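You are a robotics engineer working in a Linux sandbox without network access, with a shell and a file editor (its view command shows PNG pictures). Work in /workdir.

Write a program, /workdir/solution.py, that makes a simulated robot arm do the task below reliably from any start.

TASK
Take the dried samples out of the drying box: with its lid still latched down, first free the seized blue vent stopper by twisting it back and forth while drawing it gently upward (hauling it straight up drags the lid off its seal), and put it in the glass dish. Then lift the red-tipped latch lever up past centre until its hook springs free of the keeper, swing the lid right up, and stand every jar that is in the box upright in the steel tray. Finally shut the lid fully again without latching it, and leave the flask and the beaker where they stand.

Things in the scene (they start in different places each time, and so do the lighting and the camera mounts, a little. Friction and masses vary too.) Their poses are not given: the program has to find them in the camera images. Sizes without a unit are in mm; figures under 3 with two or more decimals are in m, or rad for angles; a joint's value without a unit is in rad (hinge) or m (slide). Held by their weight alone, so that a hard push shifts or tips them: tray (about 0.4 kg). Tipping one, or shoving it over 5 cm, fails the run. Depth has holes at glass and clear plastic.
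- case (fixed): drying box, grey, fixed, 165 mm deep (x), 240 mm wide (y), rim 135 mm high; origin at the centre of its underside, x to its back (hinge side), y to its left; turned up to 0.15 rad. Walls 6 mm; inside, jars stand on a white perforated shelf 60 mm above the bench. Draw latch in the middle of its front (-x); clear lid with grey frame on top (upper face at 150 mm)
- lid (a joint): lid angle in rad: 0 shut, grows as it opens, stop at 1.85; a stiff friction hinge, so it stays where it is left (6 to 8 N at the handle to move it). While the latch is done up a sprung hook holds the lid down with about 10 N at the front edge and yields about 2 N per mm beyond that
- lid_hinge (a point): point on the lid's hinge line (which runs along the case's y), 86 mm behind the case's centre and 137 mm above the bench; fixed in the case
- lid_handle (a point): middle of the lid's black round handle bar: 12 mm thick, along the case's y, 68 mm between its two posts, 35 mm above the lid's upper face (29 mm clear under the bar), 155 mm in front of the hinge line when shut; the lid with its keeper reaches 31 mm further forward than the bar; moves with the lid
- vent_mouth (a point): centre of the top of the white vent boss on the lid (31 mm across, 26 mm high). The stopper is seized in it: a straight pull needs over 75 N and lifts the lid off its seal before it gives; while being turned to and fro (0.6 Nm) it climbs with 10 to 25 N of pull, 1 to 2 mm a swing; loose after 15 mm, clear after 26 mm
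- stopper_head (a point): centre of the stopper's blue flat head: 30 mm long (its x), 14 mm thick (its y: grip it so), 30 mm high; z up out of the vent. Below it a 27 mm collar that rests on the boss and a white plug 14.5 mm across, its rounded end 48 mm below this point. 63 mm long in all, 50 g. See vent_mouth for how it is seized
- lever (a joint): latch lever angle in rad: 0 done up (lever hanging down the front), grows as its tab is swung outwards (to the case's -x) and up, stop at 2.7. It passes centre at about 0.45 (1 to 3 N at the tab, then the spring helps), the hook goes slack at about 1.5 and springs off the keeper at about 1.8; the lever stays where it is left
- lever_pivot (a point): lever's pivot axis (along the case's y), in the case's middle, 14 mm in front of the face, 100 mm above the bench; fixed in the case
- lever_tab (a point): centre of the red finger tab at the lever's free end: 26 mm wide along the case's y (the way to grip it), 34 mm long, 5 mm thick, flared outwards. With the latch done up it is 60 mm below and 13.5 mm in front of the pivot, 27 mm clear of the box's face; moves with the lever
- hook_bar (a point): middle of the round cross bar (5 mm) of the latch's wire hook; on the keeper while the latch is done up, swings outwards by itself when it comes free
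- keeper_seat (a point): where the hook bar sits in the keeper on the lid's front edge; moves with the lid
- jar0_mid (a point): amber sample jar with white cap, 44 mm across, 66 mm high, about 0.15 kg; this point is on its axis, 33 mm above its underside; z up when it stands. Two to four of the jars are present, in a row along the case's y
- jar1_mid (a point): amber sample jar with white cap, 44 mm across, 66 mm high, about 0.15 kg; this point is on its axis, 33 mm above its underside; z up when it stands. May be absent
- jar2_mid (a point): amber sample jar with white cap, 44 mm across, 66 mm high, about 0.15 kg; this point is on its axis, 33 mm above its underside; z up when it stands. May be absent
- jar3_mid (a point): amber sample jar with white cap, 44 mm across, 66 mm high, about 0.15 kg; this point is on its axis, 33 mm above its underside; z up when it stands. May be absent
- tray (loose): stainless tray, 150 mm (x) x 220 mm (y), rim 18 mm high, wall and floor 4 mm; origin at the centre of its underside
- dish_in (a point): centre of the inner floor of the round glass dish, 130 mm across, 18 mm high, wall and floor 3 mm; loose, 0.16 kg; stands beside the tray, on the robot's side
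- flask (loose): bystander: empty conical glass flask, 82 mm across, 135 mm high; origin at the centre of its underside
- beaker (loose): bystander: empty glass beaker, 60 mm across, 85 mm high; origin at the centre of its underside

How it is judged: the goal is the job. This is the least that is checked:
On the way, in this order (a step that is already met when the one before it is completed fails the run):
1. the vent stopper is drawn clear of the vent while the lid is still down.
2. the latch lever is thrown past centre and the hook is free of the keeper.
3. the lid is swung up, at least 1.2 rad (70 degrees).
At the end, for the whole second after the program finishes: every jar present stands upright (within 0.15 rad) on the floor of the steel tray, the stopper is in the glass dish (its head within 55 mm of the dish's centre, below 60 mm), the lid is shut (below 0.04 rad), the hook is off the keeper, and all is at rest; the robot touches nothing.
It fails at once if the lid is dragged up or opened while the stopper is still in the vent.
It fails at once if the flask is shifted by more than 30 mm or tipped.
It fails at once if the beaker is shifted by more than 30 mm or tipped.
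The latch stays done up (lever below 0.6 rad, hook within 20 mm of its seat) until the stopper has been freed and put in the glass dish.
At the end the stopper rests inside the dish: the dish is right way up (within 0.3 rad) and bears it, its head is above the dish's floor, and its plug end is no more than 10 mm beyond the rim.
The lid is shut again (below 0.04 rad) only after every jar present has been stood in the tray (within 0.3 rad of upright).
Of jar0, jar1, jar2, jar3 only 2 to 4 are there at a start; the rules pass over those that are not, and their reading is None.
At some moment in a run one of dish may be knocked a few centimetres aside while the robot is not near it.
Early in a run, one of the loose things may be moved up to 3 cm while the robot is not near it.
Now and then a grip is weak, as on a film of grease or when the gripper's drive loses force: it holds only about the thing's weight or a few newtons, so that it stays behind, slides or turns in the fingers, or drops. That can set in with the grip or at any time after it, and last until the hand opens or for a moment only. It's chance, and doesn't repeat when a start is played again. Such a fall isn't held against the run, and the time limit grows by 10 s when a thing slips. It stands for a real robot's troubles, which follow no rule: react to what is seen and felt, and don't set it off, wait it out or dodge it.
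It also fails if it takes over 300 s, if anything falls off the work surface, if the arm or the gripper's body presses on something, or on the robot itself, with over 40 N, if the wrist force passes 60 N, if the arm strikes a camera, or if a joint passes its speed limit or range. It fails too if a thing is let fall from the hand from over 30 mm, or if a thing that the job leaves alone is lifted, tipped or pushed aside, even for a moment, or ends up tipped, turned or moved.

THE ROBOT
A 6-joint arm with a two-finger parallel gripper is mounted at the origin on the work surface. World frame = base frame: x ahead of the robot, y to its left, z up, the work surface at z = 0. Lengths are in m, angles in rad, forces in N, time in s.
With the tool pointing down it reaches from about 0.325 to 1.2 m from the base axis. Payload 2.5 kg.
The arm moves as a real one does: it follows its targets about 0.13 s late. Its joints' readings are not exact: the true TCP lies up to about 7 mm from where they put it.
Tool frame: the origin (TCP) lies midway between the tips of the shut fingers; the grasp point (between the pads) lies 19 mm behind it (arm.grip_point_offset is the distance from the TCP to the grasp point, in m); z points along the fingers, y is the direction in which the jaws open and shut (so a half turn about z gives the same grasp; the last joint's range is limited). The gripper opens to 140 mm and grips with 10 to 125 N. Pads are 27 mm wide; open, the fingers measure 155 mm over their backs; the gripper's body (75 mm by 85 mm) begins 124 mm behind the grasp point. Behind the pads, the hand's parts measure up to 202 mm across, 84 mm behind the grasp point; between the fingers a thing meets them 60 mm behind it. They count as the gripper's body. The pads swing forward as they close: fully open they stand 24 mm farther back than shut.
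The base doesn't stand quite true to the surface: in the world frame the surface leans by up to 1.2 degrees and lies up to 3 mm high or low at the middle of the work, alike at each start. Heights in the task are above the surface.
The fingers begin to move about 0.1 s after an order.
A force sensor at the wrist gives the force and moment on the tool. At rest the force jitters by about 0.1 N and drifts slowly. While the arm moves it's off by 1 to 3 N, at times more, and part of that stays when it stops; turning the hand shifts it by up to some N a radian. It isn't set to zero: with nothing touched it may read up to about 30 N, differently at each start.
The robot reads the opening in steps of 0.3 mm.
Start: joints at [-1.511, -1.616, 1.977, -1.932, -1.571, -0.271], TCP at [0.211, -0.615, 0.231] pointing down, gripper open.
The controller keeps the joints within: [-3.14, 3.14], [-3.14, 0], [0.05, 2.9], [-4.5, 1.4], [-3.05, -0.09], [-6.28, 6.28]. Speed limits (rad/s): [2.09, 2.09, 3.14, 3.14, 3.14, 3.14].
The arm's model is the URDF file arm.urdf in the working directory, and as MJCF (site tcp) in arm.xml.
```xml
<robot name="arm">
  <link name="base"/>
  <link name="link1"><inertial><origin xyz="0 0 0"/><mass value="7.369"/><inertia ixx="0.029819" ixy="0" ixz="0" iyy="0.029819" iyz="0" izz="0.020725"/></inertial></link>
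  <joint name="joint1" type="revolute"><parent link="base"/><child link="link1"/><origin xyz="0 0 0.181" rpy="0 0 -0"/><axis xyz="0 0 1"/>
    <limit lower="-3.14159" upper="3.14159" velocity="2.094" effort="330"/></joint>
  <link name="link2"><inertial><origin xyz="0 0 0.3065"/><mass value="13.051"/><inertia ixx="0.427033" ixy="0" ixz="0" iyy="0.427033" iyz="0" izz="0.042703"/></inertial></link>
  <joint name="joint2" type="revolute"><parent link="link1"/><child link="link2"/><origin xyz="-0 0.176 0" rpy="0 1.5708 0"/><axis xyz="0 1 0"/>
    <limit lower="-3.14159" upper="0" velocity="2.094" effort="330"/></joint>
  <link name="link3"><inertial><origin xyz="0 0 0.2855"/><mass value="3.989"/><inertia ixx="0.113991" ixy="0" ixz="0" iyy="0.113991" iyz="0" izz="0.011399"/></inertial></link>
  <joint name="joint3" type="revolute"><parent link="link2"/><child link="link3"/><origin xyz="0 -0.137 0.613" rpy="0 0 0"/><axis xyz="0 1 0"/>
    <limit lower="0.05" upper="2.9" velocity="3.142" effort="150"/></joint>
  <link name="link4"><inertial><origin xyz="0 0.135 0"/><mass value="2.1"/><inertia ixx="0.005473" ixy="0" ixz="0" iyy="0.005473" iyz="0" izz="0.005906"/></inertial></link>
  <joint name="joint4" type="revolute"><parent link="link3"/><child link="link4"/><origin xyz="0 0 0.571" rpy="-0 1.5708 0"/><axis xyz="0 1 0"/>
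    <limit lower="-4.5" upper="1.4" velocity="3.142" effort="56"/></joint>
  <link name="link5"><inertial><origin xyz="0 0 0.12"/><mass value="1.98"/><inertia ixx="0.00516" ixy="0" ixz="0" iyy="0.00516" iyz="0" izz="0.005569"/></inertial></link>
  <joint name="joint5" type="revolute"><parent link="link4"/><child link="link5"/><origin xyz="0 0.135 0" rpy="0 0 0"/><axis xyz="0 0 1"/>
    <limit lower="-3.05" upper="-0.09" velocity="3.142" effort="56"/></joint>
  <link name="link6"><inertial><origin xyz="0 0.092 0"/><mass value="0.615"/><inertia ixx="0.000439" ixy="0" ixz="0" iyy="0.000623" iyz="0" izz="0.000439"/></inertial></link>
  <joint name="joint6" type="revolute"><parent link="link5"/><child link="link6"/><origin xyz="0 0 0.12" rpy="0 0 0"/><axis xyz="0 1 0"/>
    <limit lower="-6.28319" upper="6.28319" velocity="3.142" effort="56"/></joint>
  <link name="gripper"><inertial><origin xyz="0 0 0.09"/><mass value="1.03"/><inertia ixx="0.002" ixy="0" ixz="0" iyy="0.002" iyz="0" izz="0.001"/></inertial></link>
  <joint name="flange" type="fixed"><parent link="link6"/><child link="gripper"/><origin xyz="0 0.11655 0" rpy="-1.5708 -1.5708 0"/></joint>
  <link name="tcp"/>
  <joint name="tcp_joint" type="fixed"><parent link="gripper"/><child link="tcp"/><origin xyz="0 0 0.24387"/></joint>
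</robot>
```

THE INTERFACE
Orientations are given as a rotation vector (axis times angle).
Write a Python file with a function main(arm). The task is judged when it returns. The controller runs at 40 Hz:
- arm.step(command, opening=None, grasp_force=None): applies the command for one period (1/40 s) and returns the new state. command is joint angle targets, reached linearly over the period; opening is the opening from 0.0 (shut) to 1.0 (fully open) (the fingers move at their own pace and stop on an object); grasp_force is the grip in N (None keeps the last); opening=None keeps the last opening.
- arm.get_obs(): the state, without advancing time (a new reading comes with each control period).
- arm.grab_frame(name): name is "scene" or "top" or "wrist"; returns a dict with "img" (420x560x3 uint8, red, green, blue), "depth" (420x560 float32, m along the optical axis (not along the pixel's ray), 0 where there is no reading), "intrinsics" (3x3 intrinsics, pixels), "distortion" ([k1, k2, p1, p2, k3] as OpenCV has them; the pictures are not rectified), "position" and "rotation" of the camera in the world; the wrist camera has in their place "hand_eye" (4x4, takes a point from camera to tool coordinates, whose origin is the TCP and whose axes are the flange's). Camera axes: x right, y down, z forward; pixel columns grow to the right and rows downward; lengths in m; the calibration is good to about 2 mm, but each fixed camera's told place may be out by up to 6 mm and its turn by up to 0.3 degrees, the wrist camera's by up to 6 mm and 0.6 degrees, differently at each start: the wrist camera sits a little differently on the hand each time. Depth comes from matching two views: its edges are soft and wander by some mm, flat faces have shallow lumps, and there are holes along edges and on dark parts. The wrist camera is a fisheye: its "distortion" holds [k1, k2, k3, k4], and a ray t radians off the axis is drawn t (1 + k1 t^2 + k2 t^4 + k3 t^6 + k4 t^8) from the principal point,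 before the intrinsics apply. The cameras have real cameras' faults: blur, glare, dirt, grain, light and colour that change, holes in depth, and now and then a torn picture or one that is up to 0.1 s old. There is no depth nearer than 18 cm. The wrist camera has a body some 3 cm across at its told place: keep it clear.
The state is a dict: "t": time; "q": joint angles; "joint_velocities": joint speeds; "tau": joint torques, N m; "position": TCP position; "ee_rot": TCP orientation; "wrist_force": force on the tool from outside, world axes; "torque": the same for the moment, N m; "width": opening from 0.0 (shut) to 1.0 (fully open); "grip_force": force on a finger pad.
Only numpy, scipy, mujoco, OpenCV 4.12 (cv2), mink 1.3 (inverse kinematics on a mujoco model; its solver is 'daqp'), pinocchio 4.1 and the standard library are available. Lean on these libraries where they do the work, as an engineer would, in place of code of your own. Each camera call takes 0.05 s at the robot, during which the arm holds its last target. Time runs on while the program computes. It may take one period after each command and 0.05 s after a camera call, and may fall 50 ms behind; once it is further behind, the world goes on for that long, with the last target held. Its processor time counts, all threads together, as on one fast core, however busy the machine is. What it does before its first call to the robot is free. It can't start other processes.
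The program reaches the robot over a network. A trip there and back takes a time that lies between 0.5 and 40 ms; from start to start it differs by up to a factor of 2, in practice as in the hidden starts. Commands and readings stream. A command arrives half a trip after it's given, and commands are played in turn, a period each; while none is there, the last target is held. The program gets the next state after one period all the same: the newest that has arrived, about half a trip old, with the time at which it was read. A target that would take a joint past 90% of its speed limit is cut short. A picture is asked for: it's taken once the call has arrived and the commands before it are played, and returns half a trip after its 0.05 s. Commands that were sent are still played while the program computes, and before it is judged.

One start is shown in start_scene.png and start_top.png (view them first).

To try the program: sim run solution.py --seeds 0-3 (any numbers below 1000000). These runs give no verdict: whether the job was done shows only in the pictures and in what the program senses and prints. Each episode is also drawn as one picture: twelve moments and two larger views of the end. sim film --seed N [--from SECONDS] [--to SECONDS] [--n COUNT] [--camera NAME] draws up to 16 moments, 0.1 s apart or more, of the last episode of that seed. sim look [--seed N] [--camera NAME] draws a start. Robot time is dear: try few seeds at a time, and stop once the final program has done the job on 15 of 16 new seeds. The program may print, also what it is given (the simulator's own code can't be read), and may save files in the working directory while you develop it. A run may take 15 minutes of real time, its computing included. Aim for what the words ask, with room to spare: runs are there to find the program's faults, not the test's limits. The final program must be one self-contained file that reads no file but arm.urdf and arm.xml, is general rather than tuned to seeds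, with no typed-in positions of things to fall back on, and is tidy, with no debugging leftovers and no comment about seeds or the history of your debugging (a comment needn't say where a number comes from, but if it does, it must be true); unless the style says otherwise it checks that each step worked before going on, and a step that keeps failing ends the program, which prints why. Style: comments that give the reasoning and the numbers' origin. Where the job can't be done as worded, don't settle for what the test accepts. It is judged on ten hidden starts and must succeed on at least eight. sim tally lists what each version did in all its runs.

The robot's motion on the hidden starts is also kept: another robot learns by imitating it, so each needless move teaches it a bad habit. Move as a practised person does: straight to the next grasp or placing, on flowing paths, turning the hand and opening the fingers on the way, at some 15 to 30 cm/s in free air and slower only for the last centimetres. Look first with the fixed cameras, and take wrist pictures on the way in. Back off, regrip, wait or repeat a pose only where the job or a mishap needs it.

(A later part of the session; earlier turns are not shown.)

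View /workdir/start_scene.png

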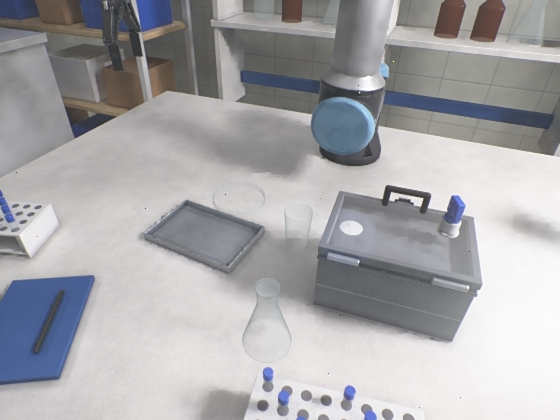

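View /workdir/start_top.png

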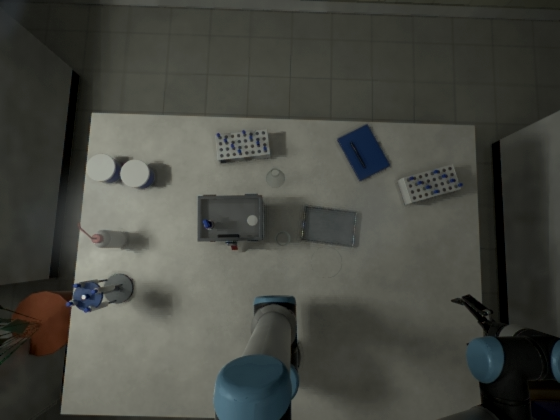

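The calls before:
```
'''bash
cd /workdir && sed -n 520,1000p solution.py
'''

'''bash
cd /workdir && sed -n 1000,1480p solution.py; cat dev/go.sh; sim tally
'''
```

```text
    caps = view.between(z - 0.010, z + 0.010)
    return [xy for xy in find_discs(view.plan(caps, cells, z), cells, 0.4)
            if box_distance(xy, case, CASE_HALF) > 0.015]


def find_lying_jars(view, case, standing):
    """(middle, direction of the cap) of each jar that lies on its side."""
    z = case[3] + JAR_RADIUS + TRAY_FLOOR / 2
    taken = np.zeros(view.valid.shape, np.uint8)
    circle = np.array([heading(a) for a in np.linspace(0, 2 * np.pi, 12)]) * (JAR_RADIUS + 0.005)
    for xy in standing:
        ends = [circle + np.r_[xy, case[3] + h] for h in (0, JAR_HEIGHT + TRAY_FLOOR)]
        outline = cv2.convexHull(view.project(np.vstack(ends)).astype(np.int32))
        cv2.fillConvexPoly(taken, outline, 1)
    glass = cv2.morphologyEx(view.amber.astype(np.uint8), cv2.MORPH_CLOSE, np.ones((3, 3)))
    glass = cv2.morphologyEx(glass & (1 - taken), cv2.MORPH_OPEN, np.ones((3, 3)))
    white = np.minimum.reduce(view.rgb) > 0.45
    caps = view.points[view.between(z + 0.002, z + 0.028) & white & (taken == 0)]
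    caps = caps[box_distance(caps, case, CASE_HALF) > 0.006]
    found = []
    for blob in blobs(glass, 30):
        body = view.on_plane(blob, z).mean(0)
        cap = caps[plan_distance(caps, body) < 0.052]
        area = blob.sum() * view.pixel_area(body)
        if in_area(body) and 800e-6 < area < 4000e-6 and len(cap) >= 8:
            middle = np.median(cap, axis=0)
            towards = unit((cap[plan_distance(cap, middle) < 0.03].mean(0) - body) * [1, 1, 0])
            found.append((body + 0.007 * towards, towards))     # the cap is 14 mm long
    return found


# ---------------------------------------------------------------------------- moving the hand

class Hand:
    """Smooth Cartesian motion of the gripper, with the wrist force as its sense of touch."""

    GIVE = 0.0004   # m/s yielded per N; stable with the 0.13 s lag at the contacts met here

    def __init__(self, arm, bench):
        self.arm, self.bench = arm, bench
        model = mujoco.MjModel.from_xml_path("arm.xml")
        self.joints = mink.Configuration(model)
        self.task = mink.FrameTask("tcp", "site", position_cost=1.0, orientation_cost=0.3)
        self.limits = [mink.ConfigurationLimit(model)]
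        self.obs = arm.get_obs()
        self.joints.update(self.obs["q"])
        self.target = matrix_pose(self.tool(), 0.0)
        self.velocity = np.zeros(6)
        self.forces = deque([self.obs["wrist_force"]], maxlen=12)
        self.zero = self.obs["wrist_force"]
        self.least_gap = None       # while a thing is held: the gap below which it is gone
        self.anchored = False       # whether it stays where it is if let go
        self.grip = 0.0
        self.pad_forces = deque([0.0], maxlen=3)

    def tool(self):
        return np.linalg.inv(self.bench) @ transform(turn(self.obs["ee_rot"]), self.obs["position"])

    @property
    def gap(self):
        return self.obs["width"] * STROKE

    @property
    def force(self):
        return self.obs["wrist_force"] - self.zero

    @property
    def jolt(self):
        """Change of force over the last 0.3 s, which the sensor's slow errors stay out of."""
        return self.forces[-1] - self.forces[0]

    @property
    def holding(self):
        return self.least_gap is not None and self.gap > self.least_gap

    @property
    def slack(self):
        return max(self.pad_forces) < 0.4 * self.grip

    def step(self, target=None, gap=None, grip=None):
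        target = self.target if target is None else np.array(target)
        self.velocity, self.target = (target - self.target) / DT, target
        self.task.set_target(mink.SE3.from_matrix(self.bench @ pose_matrix(target)))
        for _ in range(2):
            v = mink.solve_ik(self.joints, [self.task], DT, "daqp", damping=1e-6, limits=self.limits)
            self.joints.integrate_inplace(v, DT)
        self.obs = self.arm.step(self.joints.q, None if gap is None else gap / STROKE, grip)
        self.forces.append(self.obs["wrist_force"])
        self.pad_forces.append(self.obs["grip_force"])

    def wait(self, seconds, gap=None):
        for _ in range(round(seconds / DT)):
            self.step(gap=gap)

    def freeze(self):
        """Stay where the hand is now, instead of running on to the target that it trails."""
        self.step(matrix_pose(self.tool(), self.target[3]))

    def check_hold(self):
        """Brake and give up if the thing is gone. A grip that goes slack on an anchored thing
        counts too, since that can safely be let go and taken afresh."""
        if self.least_gap is None or (self.holding and not (self.anchored and self.slack)):
            return
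        why = "the grip went slack" if self.holding else "it slipped out of the fingers"
        self.least_gap = None
        for _ in range(8):
            self.step(self.target + 0.75 * self.velocity * DT)
        raise Slip(why)

    def path(self, legs):
        """(target, leg) for each period. A 0.45 s window rounds the corners and the ends."""
        knots, times = [self.target], [0.0]
        for goal, speed, *_ in legs:
            d = goal - knots[-1]
            times.append(times[-1] + max(np.linalg.norm(d[:3]) / speed, abs(d[3]) / 1.8,
                                         np.linalg.norm(d[4:]) / 0.9, 1e-3))
            knots.append(goal)
        window = np.hanning(20)[1:-1] / np.hanning(20).sum()
        t = np.arange(2 - len(window), np.ceil(times[-1] / DT) + len(window)) * DT
        targets = [np.convolve(np.interp(t, times, k), window, "valid") for k in np.transpose(knots)]
        current = np.searchsorted(times[1:-1], np.convolve(t, window, "valid"))
        return zip(np.transpose(targets), (legs[i] for i in current))

    def move(self, *legs, landing=None):
        """Follow legs of (pose, speed) or (pose, speed, finger gap), stopping if blocked.

        With a `landing` height, a push from beneath near it ends the move. A thing that has
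        slid in the fingers lands early, but up there only a firm push is believed, since the
        sensor is out by 3 N or more while the arm brakes.
        """
        for tick, (target, leg) in enumerate(self.path(legs)):
            self.step(target, leg[2] if len(leg) > 2 else None)
            self.check_hold()
            if tick < self.forces.maxlen:       # the jolt still holds what came before the move
                continue
            above = np.inf if landing is None else self.tool()[2, 3] - landing
            if self.velocity[2] < 0 and above < 0.036 and self.jolt[2] > (4 if above < 0.008 else 9):
                self.freeze()
                return
            if np.linalg.norm(self.jolt) > 14:
                away = 0.001 * unit(self.jolt)
                self.step(shifted(matrix_pose(self.tool(), target[3]), away))
                raise Mishap("the hand met something in its way")

    def yielding(self, force):
        return np.clip(self.GIVE * force, -0.012, 0.012) * DT

    def pinch(self, least, most, grip, anchored=False):
        """Close on a thing between two widths; False if the fingers find nothing like it.

        They close with the least force there is. On an anchored thing the hand then slides
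        sideways until both pads bear alike, and only after that do they squeeze.
        """
        self.zero, self.anchored, self.grip = self.obs["wrist_force"], anchored, grip
        jaws = pose_matrix(self.target)[:3, 1]
        for _ in range(48):
            give = self.yielding(jaws * (self.force @ jaws)) if anchored else 0
            # Aiming just below the least width tells an empty pinch without shutting fully.
            self.step(shifted(self.target, give), least - 0.004, 10)
            if self.gap < least:
                return False
            if self.obs["grip_force"] > 3 and (not anchored or abs(self.force @ jaws) < 6):
                break
        for _ in range(4):
            self.step(gap=0, grip=grip)
        if self.gap < most:
            self.least_gap = max(least, self.gap - 0.008)
        return self.holding

    def release(self, gap):
        self.least_gap = None
        for _ in range(20):
            self.step(gap=gap)
            if self.gap > gap - 0.008:
                break

    def set_down(self, legs, goal, speed, spare=0.010):
        """Carry a thing along the legs and lower it at the goal until it lands."""
        self.move(*legs, (shifted(goal, 0.025 * UP), NEAR), (shifted(goal, 0.0045 * UP), speed),
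                  (shifted(goal, -spare * UP), CREEP), landing=goal[2])
        early = self.target[2] - goal[2]
        if early > 0.008:       # make sure of it before letting go from this height
            self.zero = self.forces[0]
            self.wait(0.15)
            self.press(-UP, 6, early + spare)

    def swing(self, grip_pose, start, end, speed):
        """Take a hinged part from one angle to another; grip_pose(angle) is the hand's pose.
        The hand yields across its way, so small errors in the hinge's place do no harm."""
        give = np.zeros(3)
        for u in np.linspace(0, 1, round((0.4 + 1.3 * abs(end - start) / speed) / DT)):
            angle = start + (end - start) * smoothstep(u)
            target = grip_pose(angle)
            way = unit((grip_pose(angle + 0.01) - target)[:3])
            give += self.yielding(self.force - way * (self.force @ way))
            self.step(shifted(target, give))
            self.check_hold()
            if np.linalg.norm(self.force) > 35:
                self.freeze()
                raise Mishap("it resists too much")

    def press(self, way, force, reach):
        """Creep along a direction, yielding across it. True once that takes the given force."""
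        for _ in range(round(reach / CREEP / DT)):
            along = self.force @ way
            if along < -force:
                self.freeze()
                return True
            self.step(shifted(self.target, CREEP * DT * way + self.yielding(self.force - along * way)))
        return False


def hand_points(gap):
    """Points on the outside of the hand, in the tool frame, for clearance checks.
    The fingertips are included all the way from this gap to a jar's width."""
    pad, link = gap / 2 + 0.0075, gap / 2 + 0.031
    tips = np.linspace(min(gap / 2, JAR_RADIUS), pad, 6)
    points = list(product((-0.0135, 0, 0.0135), np.r_[tips, -tips], (0, -0.012, -0.025, -0.045)))
    for x, y, z in ((0.019, link, 0.065), (0.019, max(link, 0.065), 0.10), (0.04, 0.075, 0.143),
                    (0.045, 0.045, 0.19), (0.045, 0.045, 0.24), (0.06, 0.06, 0.3), (0.06, 0.06, 0.4)):
        points += product((-x, 0, x), np.linspace(-y, y, 5), [-z])
    return np.array(points + [(0.09, y, -0.223) for y in (0, 0.034)])       # the camera


# ---------------------------------------------------------------------------- the job

class Job:
    def __init__(self, arm):
        self.arm, self.hand = arm, None
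        self.lenses, self.mounts = {}, {}
        self.case = self.tray = self.dish = self.vent = self.clutter = None
        self.side = 0               # +1 if the case is to the left of the tray, else -1
        self.lever = self.lid = 0.0
        self.glassware = []         # (xy, radius, height) of the flask and the beaker
        self.standing, self.lying = [], []      # jars outside the case
        self.jars_out = 0           # jars brought to the tray so far
        self.jars_known = 0         # jars found so far
        self.case_in_doubt = False  # whether the fingers met something odd in the case

    def run(self):
        head = self.survey()
        self.stow_stopper(head, self.to_latch)
        self.retry("undo the latch", self.throw_lever)
        self.retry("open the lid", self.open_lid)
        self.empty_case()
        self.to_handle()
        self.check_tray_and_dish()
        self.retry("shut the lid", self.shut_lid)
        self.say(f"done: {self.jars_out} jars in the tray, stopper in the dish, lid shut")

    def say(self, text):
        print(f"{self.hand.obs['t']:.1f} s: {text}")

    def retry(self, what, step):
        for _ in range(TRIES):
            try:
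                return step()
            except Mishap as mishap:
                self.say(f"trying to {what}: {mishap}")
        raise Failure(f"could not {what} in {TRIES} tries")

    # ------------------------------------------------------------------ looking

    def look(self, name):
        if name != "wrist":
            return View(self.arm.grab_frame(name), self.lenses[name], self.mounts[name])
        self.hand.wait(0.125)       # the arm trails its target, and a picture may be 0.1 s old
        frame = self.arm.grab_frame(name)
        self.hand.obs = self.arm.get_obs()
        return View(frame, self.lenses[name], self.hand.tool() @ self.mounts[name])

    def see(self, what, name, finder, view=None):
        """Apply the finder to a picture, and to fresh ones if that was spoiled."""
        for _ in range(3):
            found = finder(view or self.look(name))
            if found is not None:
                return found
            view = None
        raise Mishap(f"the {name} camera does not show {what}")

    def look_down_on(self, spot, yaw=0.0, gap=0.1):
        """A wrist picture from straight above a spot; the camera is 70 mm off the fingers."""
        goal = pose(np.r_[spot[:2], 0] - 0.07 * heading(yaw), yaw)
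        goal[:2] *= max(1.0, 0.34 / np.hypot(*goal[:2]))    # no nearer than the arm reaches
        self.travel(at_height(goal, self.safe_height(goal, goal)), gap=gap)
        return self.look("wrist")

    def look_closely(self, finder, spot):
        """(picture, finding) from above a spot, or from beside it if the lens is dirty there."""
        for aside in (0, 0.08, -0.08):
            view = self.look_down_on([spot[0], spot[1] + aside])
            found = finder(view)
            if found is not None:
                return view, found
        raise Mishap("it is no longer where it was seen")

    def search(self, finder, near):
        """Look for a fallen thing with the fixed cameras, then from above with the wrist's."""
        def views():
            yield self.look("scene")
            yield self.look("top")
            yield self.look_down_on([near[0] - 0.12, near[1]])
            yield self.look_down_on(near, np.pi / 2)
            yield self.look_down_on(near, -np.pi / 2)

        return next((found for found in map(finder, views()) if found is not None), None)

    def survey(self):
        """Find everything with the fixed cameras, then go and look at the stopper's head."""
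        planes, views = [], {}
        for name in ("top", "scene"):
            frame = self.arm.grab_frame(name)
            lens = self.lenses[name] = Lens(frame)
            told = transform(turn(frame["rotation"]), frame["position"])
            planes.append(fit_bench(View(frame, lens, told)))
            self.mounts[name] = np.linalg.inv(bench_frame(planes[-1])) @ told
            views[name] = View(frame, lens, self.mounts[name])
        self.hand = Hand(self.arm, bench_frame(np.mean(planes, axis=0)))
        for _ in range(TRIES):
            frame = self.arm.grab_frame("wrist")
            self.lenses["wrist"] = Lens(frame)
            self.mounts["wrist"] = calibrate_wrist(frame, self.lenses["wrist"])
            if self.mounts["wrist"] is not None:
                break
        else:
            raise Failure("the wrist camera does not show the fingertips")
        scene = views["scene"]
        from_top = self.see("the case", "top", find_case, views["top"])
        from_scene = self.see("the case", "scene", lambda v: find_case(v, from_top), scene)
        self.case = np.r_[from_scene[:3], 0.0]
        self.tray = self.see("the tray", "scene", lambda v: find_tray(v, 0.0), scene)
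        self.dish = self.see("the dish", "scene", lambda v: find_dish(v, 0.0), scene)
        self.clutter = map_clutter(views["top"], from_top)
        self.see_glassware(*views.values())
        self.side = np.sign(self.case[1] - self.tray[1])
        spot = self.see("the stopper", "scene", lambda v: head_points(v, self.case), scene).mean(0)

        # From above the stopper the wrist camera sees the whole lid. Its fit says where the
        # case is for the hand, and the fixed cameras are shifted to agree with it.
        self.hand.move((pose([*spot[:2], 0.27], self.case[2]), FAST, 0.05))
        wrist = self.look("wrist")
        self.case = self.see("the lid", "wrist", lambda v: find_case(v, from_scene), wrist)
        for name, seen in (("top", from_top), ("scene", from_scene)):
            shift = np.r_[self.case[:2] - seen[:2], self.case[3]]
            self.mounts[name] = transform(position=shift) @ self.mounts[name]
        head = self.see("the stopper", "wrist", lambda v: find_head(v, self.case), wrist)
        self.vent = np.r_[head[:2], self.case[3] + VENT_Z]
        return head

    def see_lid(self, view=None):
        self.lid = max(self.see("the lid", "scene", lambda v: lid_angle(v, self.to_case), view), 0)
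        return self.lid

    def see_dish(self, view):
        """Follow the dish, which may have been knocked aside. False if it does not show."""
        dish = find_dish(view, self.case[3], self.dish)
        if dish is not None:
            self.dish = dish
        return dish is not None

    def see_tray(self, view):
        tray = find_tray(view, self.case[3], self.tray)
        if tray is not None:
            self.tray = tray
        return tray

    def see_glassware(self, *views):
        cells = map_cells()
        views = views or (self.look("scene"), self.look("top"))
        free = box_distance(cells, self.case, CASE_HALF) > 0.02
        self.glassware = []
        for wall, radius, height in ((FLASK_WALL, 0.041, 0.135), (BEAKER_WALL, 0.030, 0.085)):
            score = sum(glass_score(view, wall, self.case[3], cells) for view in views)
            xy = peak(score * free, cells)[1]
            self.glassware.append((xy, radius, height))
            free &= plan_distance(cells, xy) > 0.07

    # ------------------------------------------------------------------ room to move

    @property
    def from_case(self):
        return transform(turn(self.case[2] * UP), self.case[[0, 1, 3]])

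    @property
    def to_case(self):
        return np.linalg.inv(self.from_case)

    def case_pose(self, position, yaw=0.0, lean=0.0):
        """A pose given in the case's frame; a positive lean tips the wrist to its back."""
        return pose(apply(self.from_case, position), self.case[2] + yaw,
                    lean * heading(self.case[2]))

    def in_tray(self, xy):
        return box_distance(xy, self.tray, TRAY_RIM) < -0.014

    def floor_at(self, xy):
        in_dish = plan_distance(xy, self.dish) < DISH_WALL[0][1]
        return self.case[3] + (TRAY_FLOOR if self.in_tray(xy) else DISH_FLOOR * in_dish)

    def from_clutter(self, points):
        cell = ((points[..., :2] - AREA[0]) / CELL).astype(int)
        return self.clutter[tuple(np.moveaxis(np.clip(cell, 0, np.array(self.clutter.shape) - 1), -1, 0))]

    def clearance(self, points):
        """Least distance from the points to the things on the bench."""
        p = apply(self.to_case, points)
        lid = (p - HINGE) @ turn([0, self.lid, 0])
        blocks = [(p, (0, 0, 0.0675), (0.0825, 0.12, 0.0675)),              # case
                  (p, (-0.125, 0, 0.095), (0.045, 0.02, 0.075)),            # latch, up or down
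                  (lid, (-0.087, 0, 0.0055), (0.087, 0.122, 0.0075)),       # lid
                  (lid, (-0.155, 0, 0.033), (0.006, 0.046, 0.021))]         # handle
        distances = [(np.abs(q - centre) - half).max(-1) for q, centre, half in blocks]
        jars = [(xy, JAR_RADIUS, JAR_HEIGHT + TRAY_FLOOR) for xy in self.standing]
        jars += [(middle, 0.036, 2 * JAR_RADIUS + TRAY_FLOOR) for middle, _ in self.lying]
        upright = [(plan_distance(points, xy) - r, height) for xy, r, height in self.glassware + jars]
        upright += [(np.abs(box_distance(points, self.tray, TRAY_RIM)) - 0.002, 0.018),
                    (np.abs(plan_distance(points, self.dish) - DISH_WALL[0][1]) - 0.002, 0.018),
                    (self.from_clutter(points) - 0.01, 0.12)]
        distances += [np.maximum(across, p[..., 2] - height) for across, height in upright]
        return np.min(distances)

    def hand_clearance(self, p, gap):
        """Clearance of the hand at a pose, and on its way there from above."""
        tool = pose_matrix(p)
        points = apply(tool, hand_points(gap))
        # The wrist, once the hand has drawn back, must keep off the upper arm and the camera.
        wrist = apply(tool, -0.43 * UP)
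        if (np.hypot(*wrist[:2]) < 0.34 or plan_distance(wrist, self.mounts["scene"][:2, 3]) < 0.2
                or points[:, 2].min() < self.floor_at(p) + 0.001):
            return -1.0
        drawn = points - 0.05 * tool[:3, 2]
        return self.clearance(np.array([points, drawn, drawn + 0.06 * UP, drawn + 0.12 * UP]))

    def safe_height(self, start, goal):
        """A height at which the hand, with a thing in it, clears everything on a straight way."""
        way = apply(self.to_case, np.linspace(start[:3], goal[:3], 20))
        near_lid = box_distance(way, (0.08, 0, 0), (0.11, 0.125)).min() < 0.1
        return self.case[3] + (0.37 if self.lid > 0.1 and near_lid else 0.25)

    def way_over(self, goal):
        """Legs that go up, across and down to a pose."""
        here = self.hand.target
        z = max(self.safe_height(here, goal), goal[2])
        rise = [(at_height(here, z), FAST)] if here[2] < z - 0.01 else []
        return rise + [(at_height(goal, z), FAST), (goal, FAST)]

    def travel(self, goal, *legs, gap):
        *way, across, down = self.way_over(goal)
        self.hand.move(*way, (*across, gap), down, *legs)

    def back_off(self, gap):
        self.hand.release(gap)
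        self.hand.move((backed(self.hand.target, 0.06), NEAR))

    # ------------------------------------------------------------------ the stopper

    def stow_stopper(self, head, leave):
        """Get the stopper into the dish. `head` is its pose if it is known to be in the vent,
        and `leave` takes the hand on to the next step, from where the result is checked."""
        hand, near, upright = self.hand, self.dish, True

        def try_once():
            nonlocal head, near, upright
            try:
                if head is None and not hand.holding:
                    head = self.fetch_stopper(near)
                    upright = head is not None
                    if not upright and not hand.holding:    # it has fallen into the dish
                        return leave()
                if head is not None:
                    seated, head = head, None
                    self.draw_stopper(seated)
                self.lay_stopper(upright)
            except Mishap:
                near = hand.target[:2]
                raise
            near = self.dish
            leave()
            if not any(self.stopper_in_dish(self.look(name)) for name in ("scene", "top")):
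                raise Mishap("it is not seen in the dish")
```

```text

        self.retry("put the stopper in the dish", try_once)

    def draw_stopper(self, head):
        """Twist the stopper loose under a gentle pull, and keep hold of it."""
        hand = self.hand
        # Tips 24 mm down the 30 mm head, clear of the collar. Across the pads' 27 mm, a grip
        # of 60 N passes on 1.6 Nm, well over the 0.6 Nm needed.
        grasp = pose(head[:3] - 0.024 * UP, nearest_angle(head[3], self.case[2], np.pi))
        seated = self.vent[2] + 0.015
        try:
            hand.move((shifted(grasp, 0.035 * UP), NEAR, 0.05), (grasp, SLOW))
            if not hand.pinch(0.007, 0.018, 60, anchored=True):
                raise Mishap("the fingers missed the stopper's head")
            self.twist(max(seated + 0.021, grasp[2] + 0.004))
            # Had the head slid in the fingers, it would still be seized and a lift would
            # drag the lid along, so its own climb is checked: it is loose after 15 mm.
            view = self.look("scene")
            climb = collar_height(view, self.vent)
            if climb is None:
                self.twist(seated + 0.038)      # loose by then, or else out of the fingers
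            elif climb < 0.017 or hand.target[2] - seated - climb > 0.008:
                raise Slip("the stopper lags behind the fingers")
        except Mishap:
            self.back_off(0.05)
            raise
        hand.anchored = False
        self.see_dish(view)

    def twist(self, height):
        """Turn to and fro, 0.35 rad each way, pulling with 17 N until the TCP is at a height.
        That is mid-way in the 10 to 25 N that make it climb, and too little to lift the lid."""
        hand, centre, swing = self.hand, self.hand.target.copy(), round(0.6 / DT)
        for tick in range(round(25 / DT)):
            pull = 17 * smoothstep((height + 0.004 - centre[2]) / 0.002)
            centre[:3] += hand.yielding(hand.force * [0.75, 0.75, 1] + pull * UP)
            target = centre.copy()
            target[3] += 0.35 * np.sin(np.pi * tick / swing) * smoothstep(2 * tick / swing)
            hand.step(target)
            hand.check_hold()
            if np.linalg.norm(hand.force) > 40:
                hand.freeze()
                raise Mishap("the stopper binds")
            if centre[2] > height and tick % swing == swing // 2:
                return
        raise Mishap("the stopper does not climb")

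    def lay_stopper(self, upright):
        """Carry the stopper to the dish, look again in case that was knocked, and lay it in."""
        hand, here = self.hand, self.hand.target

        def goal():
            floor = np.r_[self.dish, self.case[3] + DISH_FLOOR]
            if not upright:
                return pose(floor + 0.005 * UP, here[3], here[4:])
            # Leaning 0.6 rad, it goes down on its round end (radius 7 mm, 32 mm beyond the
            # TCP) short of the centre, and can only sink back across the middle of the dish.
            ahead = heading(self.case[2])
            return backed(pose(floor + 0.007 * UP - 0.03 * ahead, self.case[2], 0.6 * ahead), 0.032)

        hover = shifted(goal(), 0.05 * UP)
        lifted = at_height(here, max(self.safe_height(here, hover), here[2] + 0.02))
        past = at_height(lifted + 0.6 * (hover - lifted), lifted[2] - 0.025)
        beaker = self.glassware[-1][0]
        if (here[1] - beaker[1]) * (hover[1] - beaker[1]) < 0:
            past[:2] = beaker + [0.085, 0]      # behind the beaker: it must not drop in there
        hand.move((shifted(here, 0.018 * UP), SLOW), (lifted, NEAR), (past, FAST), (hover, FAST))
        if not self.see_dish(self.look("wrist")):
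            self.see_dish(self.look("scene"))
        # Gripped this hard it would not give way if it landed early, so it goes down gently.
        hand.set_down([], goal(), 1.5 * WARY, spare=0.010 if upright else 0.002)
        hand.release(max(0.05, hand.gap + 0.02))

    def lies_in_dish(self, stopper):
        centre = stopper.mean(0)
        return plan_distance(centre, self.dish) < 0.046 and centre[2] < self.case[3] + 0.04

    def stopper_in_dish(self, view):
        """True or False if the picture shows the stopper, else None."""
        self.see_dish(view)
        stopper = find_stopper(view, self.case, self.dish)
        return None if stopper is None else self.lies_in_dish(stopper)

    def fetch_stopper(self, near):
        """Find the stopper again. If it stands in the vent, return its head's pose; if it
        lies anywhere but in the dish, pick it up."""
        found = self.search(lambda v: find_stopper(v, self.case, near), near)
        if found is None:
            raise Failure("the stopper is nowhere to be seen within reach")
        spot = found.mean(0)
        if plan_distance(spot, self.vent) < 0.02 and spot[2] > self.vent[2]:
            self.hand.move((pose(spot + 0.07 * UP, self.case[2]), NEAR, 0.05))
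            return self.see("the stopper", "wrist", lambda v: find_head(v, self.case))
        view, found = self.look_closely(lambda v: find_stopper(v, self.case, spot), spot)
        self.see_dish(view)
        if self.lies_in_dish(found):
            return None
        self.see_glassware()
        centre, yaw, _ = footprint(found)
        floor = self.case[3] + LID_Z if found[:, 2].mean() > LID_Z else self.floor_at(centre)
        options = []
        for across, gap in ((0, 0.05), (np.pi / 2, 0.1)):   # over its width, else its length
            for lean in (0, 0.3, -0.3, 0.6, -0.6):
                options.append((pose([*centre, floor + 0.004 + 0.014 * abs(lean)],
                                     nearest_angle(yaw + across, 0, np.pi),
                                     lean * heading(yaw + across)), gap))
        grasp, gap = max(options, key=lambda option: min(self.hand_clearance(*option), 0.004))
        try:
            self.travel(backed(grasp, 0.06), (backed(grasp, 0.035), SLOW), (grasp, WARY), gap=gap)
            if not self.hand.pinch(0.007, 0.07, LIGHT_GRIP):
                raise Mishap("the fingers missed the stopper")
        except Mishap:
            self.back_off(gap)
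            raise
        return None

    # ------------------------------------------------------------------ the latch

    def to_latch(self):
        """From the dish over the beaker's height to where the wrist camera sees lid and tab."""
        rise = backed(self.hand.target, 0.04)
        corner = self.case_pose([-0.165, -self.side * 0.08, 0.14], lean=-0.3)
        high = pose([corner[0], 0.75 * rise[1] + 0.25 * corner[1], max(corner[2], rise[2])], corner[3])
        self.hand.move((rise, NEAR), (high, FAST, 0.055), (corner, FAST),
                       (self.case_pose([-0.15, 0, 0.10], lean=-0.4), NEAR))

    def lever_pose(self, angle):
        # Leaning away keeps the hand's body off the lid; the tab turns between the pads.
        tab = PIVOT + turn([0, angle, 0]) @ PIVOT_TO_TAB
        return backed(self.case_pose(tab, lean=-0.4 + 0.2 * angle / LEVER_UP), -0.012)

    def throw_lever(self):
        hand = self.hand
        view = self.look("wrist")
        # This view is mostly of the lid's front, the first mostly of its back: take the mean.
        self.case = (self.case + self.see("the lid", "wrist", lambda v: find_case(v, self.case), view)) / 2
        if self.lever > 0:      # after a mishap it may be anywhere
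            self.lever = self.see("the tab", "wrist", lambda v: lever_angle(v, self.to_case), view)
            if self.lever > LEVER_FREE:
                return
        angle = self.lever if self.lever > 0.15 else 0.0
        try:
            grasp = self.lever_pose(angle)
            hand.move((backed(grasp, 0.03), NEAR, 0.055), (grasp, SLOW))
            if not hand.pinch(0.018, 0.04, 15, anchored=True):
                raise Mishap("the fingers missed the tab")
            self.lever = LEVER_UP
            hand.swing(self.lever_pose, angle, LEVER_UP, speed=1.7)
            hand.release(0.06)      # wide enough to let the hook, 36 mm across, pass between
            # If the picture fails, the tab was still felt between the pads all the way up.
            seen = lever_angle(self.look("wrist"), self.to_case)
            if seen is not None and seen < LEVER_FREE:
                raise Slip("the lever lags behind the fingers")
        except Mishap:
            self.back_off(0.06)
            raise

    # ------------------------------------------------------------------ the lid

    @staticmethod
    def handle_lean(angle):
        """The hand turns with the lid while it lifts, and stays near upright once it pushes."""
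        return -0.3 + 0.75 * np.tanh(angle / 0.75)

    def handle_pose(self, angle, depth):
        """Jaws across the bar, their tips `depth` beyond it; the camera faces from the tray."""
        bar = HINGE + turn([0, angle, 0]) @ HINGE_TO_BAR
        return backed(self.case_pose(bar, self.side * np.pi / 2, self.handle_lean(angle)), -depth)

    def take_handle(self, legs, depth):
        """Grip the bar; returns how far from its expected place the fingers found it."""
        grasp = self.handle_pose(self.lid, depth)
        self.hand.move(*legs, (backed(grasp, 0.03), NEAR), (grasp, SLOW))
        # 15 N carries the hinge's 8 N, and cannot wedge the bar hard enough to overload the wrist.
        if not self.hand.pinch(0.006, 0.018, 15, anchored=True):
            raise Mishap("the fingers missed the handle")
        return self.hand.target[:3] - grasp[:3]

    def open_lid(self):
        hand, start = self.hand, self.lid

        def grip_pose(angle):
            # The bar rolls towards the tips as far as it turns against the pads.
            turned = angle - start - self.handle_lean(angle) + self.handle_lean(start)
            return shifted(self.handle_pose(angle, 0.021 - BAR_RADIUS * turned), offset)

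        above = self.handle_pose(start, -0.04)
        legs = [(above, FAST, HANDLE_GAP)]
        if abs(hand.target[3] - above[3]) > 0.5:    # at the latch: rise past the hook, then turn
            legs.insert(0, (backed(hand.target, max(above[2] - hand.target[2] - 0.01, 0)), NEAR))
        try:
            offset = self.take_handle(legs, 0.021)
            hand.swing(grip_pose, start, LID_OPEN, speed=1.05)
            hand.release(HANDLE_GAP)
            view = self.look("scene")
            if self.see_lid(view) < LID_OPEN - 0.15:
                raise Slip("the lid lags behind the fingers")
        except Mishap:
            self.back_off(HANDLE_GAP)
            self.see_lid()
            raise
        self.see("the tray", "scene", self.see_tray, view)

    def over_lid(self):
        """Just above and in front of the open lid's top edge, which is 0.32 high."""
        return self.case_pose([0.06, 0, 0.35], self.side * np.pi / 2, 0.2)

    def to_handle(self):
        self.hand.move(*self.way_out(), (self.over_lid(), FAST, HANDLE_GAP),
                       (self.handle_pose(self.lid, -0.06), FAST))

    def shut_lid(self):
        hand, start = self.hand, self.lid
        try:
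            offset = self.take_handle([], 0.016)
            hand.swing(lambda angle: shifted(self.handle_pose(angle, 0.016), offset),
                       start, min(0.035, start), speed=1.05)
            # The last millimetres go by feel, until the rim resists more than the hinge's 8 N.
            way = self.handle_pose(0, 0)[:3] - self.handle_pose(0.01, 0)[:3]
            seated = hand.press(unit(way), 12, 0.016)
        finally:
            self.back_off(HANDLE_GAP)
            self.see_lid()
        if not seated or self.lid > 0.05:       # the camera alone is only good to about 0.03
            raise Mishap("the lid is not down on its rim")

    def check_tray_and_dish(self):
        """The lid is only shut once the rest is seen to be in order."""
        view = self.look("scene")
        jars = find_standing_jars(view, self.case, map_cells(self.tray, 0.16))
        if sum(map(self.in_tray, jars)) < self.jars_out:
            self.tidy_jars(self.tray, self.jars_out)
            if self.jars_out < self.jars_known:
                raise Failure("a jar is missing from the tray")
            self.to_handle()
        if self.stopper_in_dish(view) is False:
            self.stow_stopper(None, self.to_handle)

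    # ------------------------------------------------------------------ the jars

    def jar_pose(self, xy, z):
        """Jaws across the row, where there is room for the fingers."""
        return self.case_pose([*xy, z], self.side * np.pi / 2)

    def way_out(self):
        """Legs that take the hand from wherever it last worked to above the case."""
        here = self.hand.target
        inside, gate = apply(self.to_case, here[:3]), self.jar_pose([0, -self.side * 0.15], 0.175)
        if abs(here[3] - gate[3]) < 0.5 and np.linalg.norm(here[4:]) < 0.1 and abs(inside[0]) < 0.1:
            if abs(inside[1]) < CASE_HALF[1]:
                return [(at_height(here, max(here[2], self.case[3] + RIM_Z + 0.025)), FAST)]
            return [(shifted(here, 0.055 * UP), NEAR), (gate, FAST)]
        return [(backed(here, 0.06), NEAR), *self.way_over(at_height(gate, 0.25))]

    def empty_case(self):
        """Take the jars out, nearest to the tray first so that none passes over another.

        The cameras show the inside of the case as a flat grey sheet level with the caps,
        which hides most jars although the fingers pass through it. So each of the row's
        four places is felt with a pinch, aimed at the cap where one shows.
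        """
        hand = self.hand
        places = [np.array([0, self.side * JAR_PITCH * k]) for k in (-1.5, -0.5, 0.5, 1.5)]
        hand.move((backed(hand.target, 0.085), NEAR), (self.over_lid(), FAST),
                  (self.jar_pose(places[0], 0.175), FAST, JAR_GAP))
        for cap in find_caps_in_case(self.look("wrist"), self.case):
            cap = apply(self.to_case, np.r_[cap, 0])[:2]
            places = [cap if plan_distance(cap, p) < 0.025 else p for p in places]
        for place in places:
            self.take_jar(place, deep=False)
        # A jar that fell back in may lie anywhere: feel along the shelf, wider and closer.
        self.jars_known = max(self.jars_known, 2)       # there are never fewer
        for y in self.side * np.linspace(-0.085, 0.085, 7):
            if self.case_in_doubt or self.jars_out < self.jars_known:
                self.take_jar((0, y), deep=True)
        if self.jars_out < self.jars_known:
            raise Failure("a jar can be neither seen on the bench nor felt in the case")

    def feel(self, place, deep):
        """Bring the open fingers to a place in the case and pinch. True if they hold a jar.

        The tips go half-way down a standing jar, or, if `deep`, below the axis of a lying one.
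        The pads give, so a jar of 44 mm reads 42.
        """
        hand = self.hand
        z, gap, widths = (0.012, 0.11, (0.034, 0.08)) if deep else (0.032, JAR_GAP, (0.040, 0.047))
        grasp, above = self.jar_pose(place, SHELF_Z + z), self.jar_pose(place, RIM_Z + 0.025)
        wary = deep or self.jars_out < self.jars_known      # a fallen jar may be in the way
        try:
            if not wary and np.linalg.norm(hand.target[:3] - grasp[:3]) < 0.062:
                hand.release(gap)       # at an empty place next door: slide on along the row
                hand.move((grasp, NEAR))
            else:
                hand.move(*self.way_out(), (above, FAST, gap),
                          (self.jar_pose(place, SHELF_Z + JAR_HEIGHT + 0.004 * wary), NEAR),
                          (grasp, WARY if wary else SLOW))
        except Mishap as mishap:
            self.say(f"reaching into the case: {mishap}")
            hand.move((shifted(hand.target, 0.06 * UP), NEAR))
            self.case_in_doubt = True
            return False
        held = hand.pinch(0.034, widths[1], LIGHT_GRIP)
        if held and hand.slack:         # better to take it afresh than to drop it on the way
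            hand.release(gap)
            held = hand.pinch(0.034, widths[1], LIGHT_GRIP)
        if held and hand.gap > widths[0]:
            return True
        if hand.gap > 0.034:
            self.case_in_doubt = True
            hand.release(gap)
        return False

    def take_jar(self, place, deep):
        hand = self.hand
        if not self.feel(place, deep):
            return
        self.jars_known = max(self.jars_known + (not deep), self.jars_out + 1)
        for _ in range(TRIES):
            try:
                self.carry_jar(deep)
                break
            except Slip as slip:
                self.say(f"carrying a jar: {slip}")
            # Lost over the case, it has most likely stayed at its place or fallen back there.
            lost = hand.target
            if not (box_distance(lost, self.case, CASE_HALF) < 0.03 and self.feel(place, deep)):
                self.tidy_jars(lost, self.jars_out + 1)
                return
        else:
            raise Failure(f"a jar slipped out of the fingers {TRIES} times")
        self.jars_out += 1
        if deep:                        # it was set down as it was found, perhaps on its side
            self.tidy_jars(hand.target, self.jars_out)

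    def carry_jar(self, deep):
        """Lift the jar over the wall and set it down in the tray as it stood on the shelf."""
        here = self.hand.target
        hold = here[2] - self.case[3] - SHELF_Z
        # 38 mm over the rim, more than the jar can slide without leaving the fingers.
        wall = self.jar_pose([0.015, -self.side * (CASE_HALF[1] + 0.025)], RIM_Z + hold + 0.038)
        self.put_in_tray(
            lambda floor: [pose(floor + hold * UP, self.tray[2] + self.side * np.pi / 2)],
            0.04 if deep else JAR_RADIUS,
            lambda above: [(shifted(here, 0.015 * UP), SLOW), (at_height(here, wall[2]), FAST),
                           (wall, FAST), (above, FAST)],
            SLOW)

    def put_in_tray(self, poses_at, radius, way_to, speed):
        """Set the held jar down at a free place. `poses_at` gives the hand poses that would
        do so at a point of the floor, and `way_to` the legs to a pose above that."""
        hand = self.hand
        for _ in range(TRIES):
            floor, goal = self.free_place(poses_at, radius)
            try:
                hand.set_down(way_to(shifted(goal, 0.095 * UP)), goal, speed)
            except Slip:
                raise
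            except Mishap as mishap:
                self.say(f"setting a jar down: {mishap}")
                hand.move((shifted(hand.target, 0.04 * UP), NEAR))
                self.see_tray(self.look("scene"))
                self.standing.append(floor[:2])     # that place counts as taken
                way_to = self.way_over
            else:
                hand.release(hand.gap + 0.024)
                self.standing.append(floor[:2])
                return
        raise Failure("a jar cannot be set down in the tray")

    def free_place(self, poses_at, radius):
        """The first place in the tray, and hand pose there, with 7 mm of room; else the best.

        The first four places zigzag from the far end, 69 mm apart and 19 mm or more from the
        walls. The others are for when a fallen jar has spoiled that order.
        """
        places = [(0.027 * (-1) ** k, self.side * 0.043 * (k - 1.5)) for k in range(4)]
        places += product((0, 0.036, -0.036), self.side * np.linspace(-0.072, 0.072, 9))
        from_tray = transform(turn(self.tray[2] * UP), [*self.tray[:2], self.case[3] + TRAY_FLOOR])
        best, most = None, JAR_RADIUS - radius
        for floor in apply(from_tray, np.c_[places, np.zeros(len(places))]):
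            around = min([-box_distance(floor, self.tray, TRAY_RIM) - 0.002]
                         + [plan_distance(floor, xy) - JAR_RADIUS for xy in self.standing]
                         + [plan_distance(floor, middle) - 0.036 for middle, _ in self.lying]) - radius
            for p in poses_at(floor) if around > most else []:
                room = min(around, self.hand_clearance(p, 0.068))
                if room > 0.007:
                    return floor, p
                if room > most:
                    best, most = (floor, p), room
        if best is None:
            raise Failure("there is no room left in the tray")
        return best

    # ------------------------------------------------------------------ fallen jars

    def note_jars(self, view):
        """Add the jars in a picture to those known; returns the strays as (middle, cap's way)."""
        seen = [xy for xy in find_standing_jars(view, self.case, map_cells())
                if self.from_clutter(xy) > 0.022]
        self.standing = seen + [xy for xy in self.standing
                                if all(plan_distance(xy, other) > 0.03 for other in seen)]
        self.lying = find_lying_jars(view, self.case, self.standing)
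        return self.lying + [(xy, UP) for xy in seen if not self.in_tray(xy)]

    def tidy_jars(self, near, expected):
        """Stand every jar that is outside the case in the tray, hoping for `expected` there."""
        def tally():
            return sum(map(self.in_tray, self.standing))

        def finder(view):
            strays = self.note_jars(view)
            return [] if tally() >= expected else strays or None

        def nearest(strays, spot):
            return min(strays, key=lambda jar: plan_distance(jar[0], spot), default=None)

        for _ in range(2 * TRIES):
            try:
                self.back_off(max(self.hand.gap, 0.04))
                self.see_tray(self.look("scene"))
                self.standing = []
                strays = self.search(finder, near)
                if not strays:
                    self.jars_out = tally()
                    return
                near = nearest(strays, near)[0]
                self.see_glassware()
                _, jar = self.look_closely(lambda v: nearest(self.note_jars(v), near), near)
                self.stand_jar(*jar)
            except Mishap as mishap:
                self.say(f"picking up a fallen jar: {mishap}")
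        raise Failure("a fallen jar cannot be stood in the tray")

    def stand_jar(self, middle, axis):
        """Pick up a stray jar and stand it in the tray.

        A lying one is taken with the fingers slanting from its cap end, so that they slant
        as much the other way once it is upright. Where there is no room for that, it is
        taken as best it can be and laid in the tray, to be stood up from there.
        """
        hand, lying = self.hand, axis[2] < 0.5
        self.lying = [jar for jar in self.lying if plan_distance(jar[0], middle) > 0.001]
        self.standing = [xy for xy in self.standing if plan_distance(xy, middle) > 0.001]
        x = UP if lying else heading(0)
        jar = transform(np.column_stack([x, np.cross(axis, x), axis]),
                        [*middle[:2], self.floor_at(middle) + (JAR_RADIUS if lying else JAR_HEIGHT / 2)])
        slants = (0.8, 0.95, 0.65, 1.3, 1.57, 1.9) if lying else (0, 0.4, 0.7)
        spins = (0, 0.25, -0.25) if lying else np.arange(12) * np.pi / 6
        best, most = None, 0.0
        for slant, spin, depth, flip in product(slants, spins, (0.006, -0.006), (0, np.pi)):
            # In the jar's frame: tips `depth` past its middle, at `slant` to its axis.
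            grip = transform(turn(spin * UP) @ turn([0, slant, 0])) @ pose_matrix(pose(-depth * UP, flip))
            room = self.hand_clearance(matrix_pose(jar @ grip, 0), 0.07)
            if room > most and (depth > 0 or slant < 1):
                best, most = (slant, grip), room + 0.001
            if most > (0.008 if slant == slants[0] else 0.003):
                break
        if best is None:
            raise Failure("there is no room for the fingers around a fallen jar")
        slant, grip = best
        grasp = matrix_pose(jar @ grip, 0)
        self.travel(backed(grasp, 0.07), (backed(grasp, 0.045), SLOW), (grasp, WARY), gap=0.07)
        if not hand.pinch(0.034, 0.05, 2 * LIGHT_GRIP):
            raise Mishap("the fingers missed it")

        def poses_at(floor):
            rest = (transform(position=JAR_HEIGHT / 2 * UP) if slant < 1
                    else transform(jar[:3, :3], JAR_RADIUS * UP))
            poses = [matrix_pose(transform(turn(spin * UP), floor) @ rest @ grip, 0)
                     for spin in np.arange(12) * np.pi / 6]
            return sorted(poses, key=lambda p: np.linalg.norm((p - grasp)[3:]))

        self.put_in_tray(poses_at, JAR_RADIUS if slant < 1 else 0.04, self.way_over, WARY)


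def main(arm):
    try:
        Job(arm).run()
    except (Failure, Mishap) as reason:
        print(f"Stopped: {reason}")
#!/bin/bash
# usage: go.sh seeds ["{grasp_no: delay}"]
cd /workdir; f=dev/try_$1.py; cat solution.py dev/log.py > $f
if [ -n "$2" ]; then cat dev/hook.py >> $f; echo "FAULTS=$2" >> $f; fi
sim run $f --seeds $1 > dev/last_$1.log; grep -v -E "drawn|TAG" dev/last_$1.log | sed 's/peaks (.*): {/{/'
awk '/^seed [0-9]+:/{s=$2; sub(":","",s)} /TAG/{print "mv data/run_"$2".pkl data/s"s".pkl"}' dev/last_$1.log | sh; grep drawn dev/last_$1.log | tail -1
versions 1-7: 23 runs
version 8, dev/try_10.py: 1 runs, on seeds 10; peak wrist force 18 N, highest fall 362 mm, largest shift of a thing to be left alone 9 mm
version 9, dev/try_11.py: 1 runs, on seeds 11; peak wrist force 61 N, highest fall 3 mm, largest shift of a thing to be left alone 0 mm
version 10, dev/try_10.py: 1 runs, on seeds 10; peak wrist force 21 N, highest fall 82 mm, largest shift of a thing to be left alone 0 mm
version 11, dev/try_12.py: 1 runs, on seeds 12; peak wrist force 66 N, highest fall 48 mm, largest shift of a thing to be left alone 0 mm
version 12, dev/try_11.py: 1 runs, on seeds 11; peak wrist force 33 N, highest fall 67 mm, largest shift of a thing to be left alone 0 mm
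version 13, dev/try_13.py: 1 runs, on seeds 13; peak wrist force 15 N, highest fall 99 mm, largest shift of a thing to be left alone 12 mm
version 14, dev/try_12.py: 1 runs, on seeds 12; peak wrist force 24 N, highest fall 125 mm, largest shift of a thing to be left alone 0 mm
version 15, dev/try_11.py: 1 runs, on seeds 11; peak wrist force 19 N, highest fall 78 mm, largest shift of a thing to be left alone 0 mm
version 16, dev/try_12.py: 1 runs, on seeds 12; peak wrist force 26 N, highest fall 104 mm, largest shift of a thing to be left alone 0 mm
version 17, dev/try_11.py: 1 runs, on seeds 11; peak wrist force 20 N, highest fall 89 mm, largest shift of a thing to be left alone 0 mm
version 18, dev/try_13.py: 1 runs, on seeds 13; peak wrist force 23 N, highest fall 170 mm, largest shift of a thing to be left alone 8 mm
version 19, dev/try_20-27.py: 8 runs, on seeds 20-27; peak wrist force 24 N, highest fall 235 mm, largest shift of a thing to be left alone 0 mm
The program as it stands hasn't run.
```

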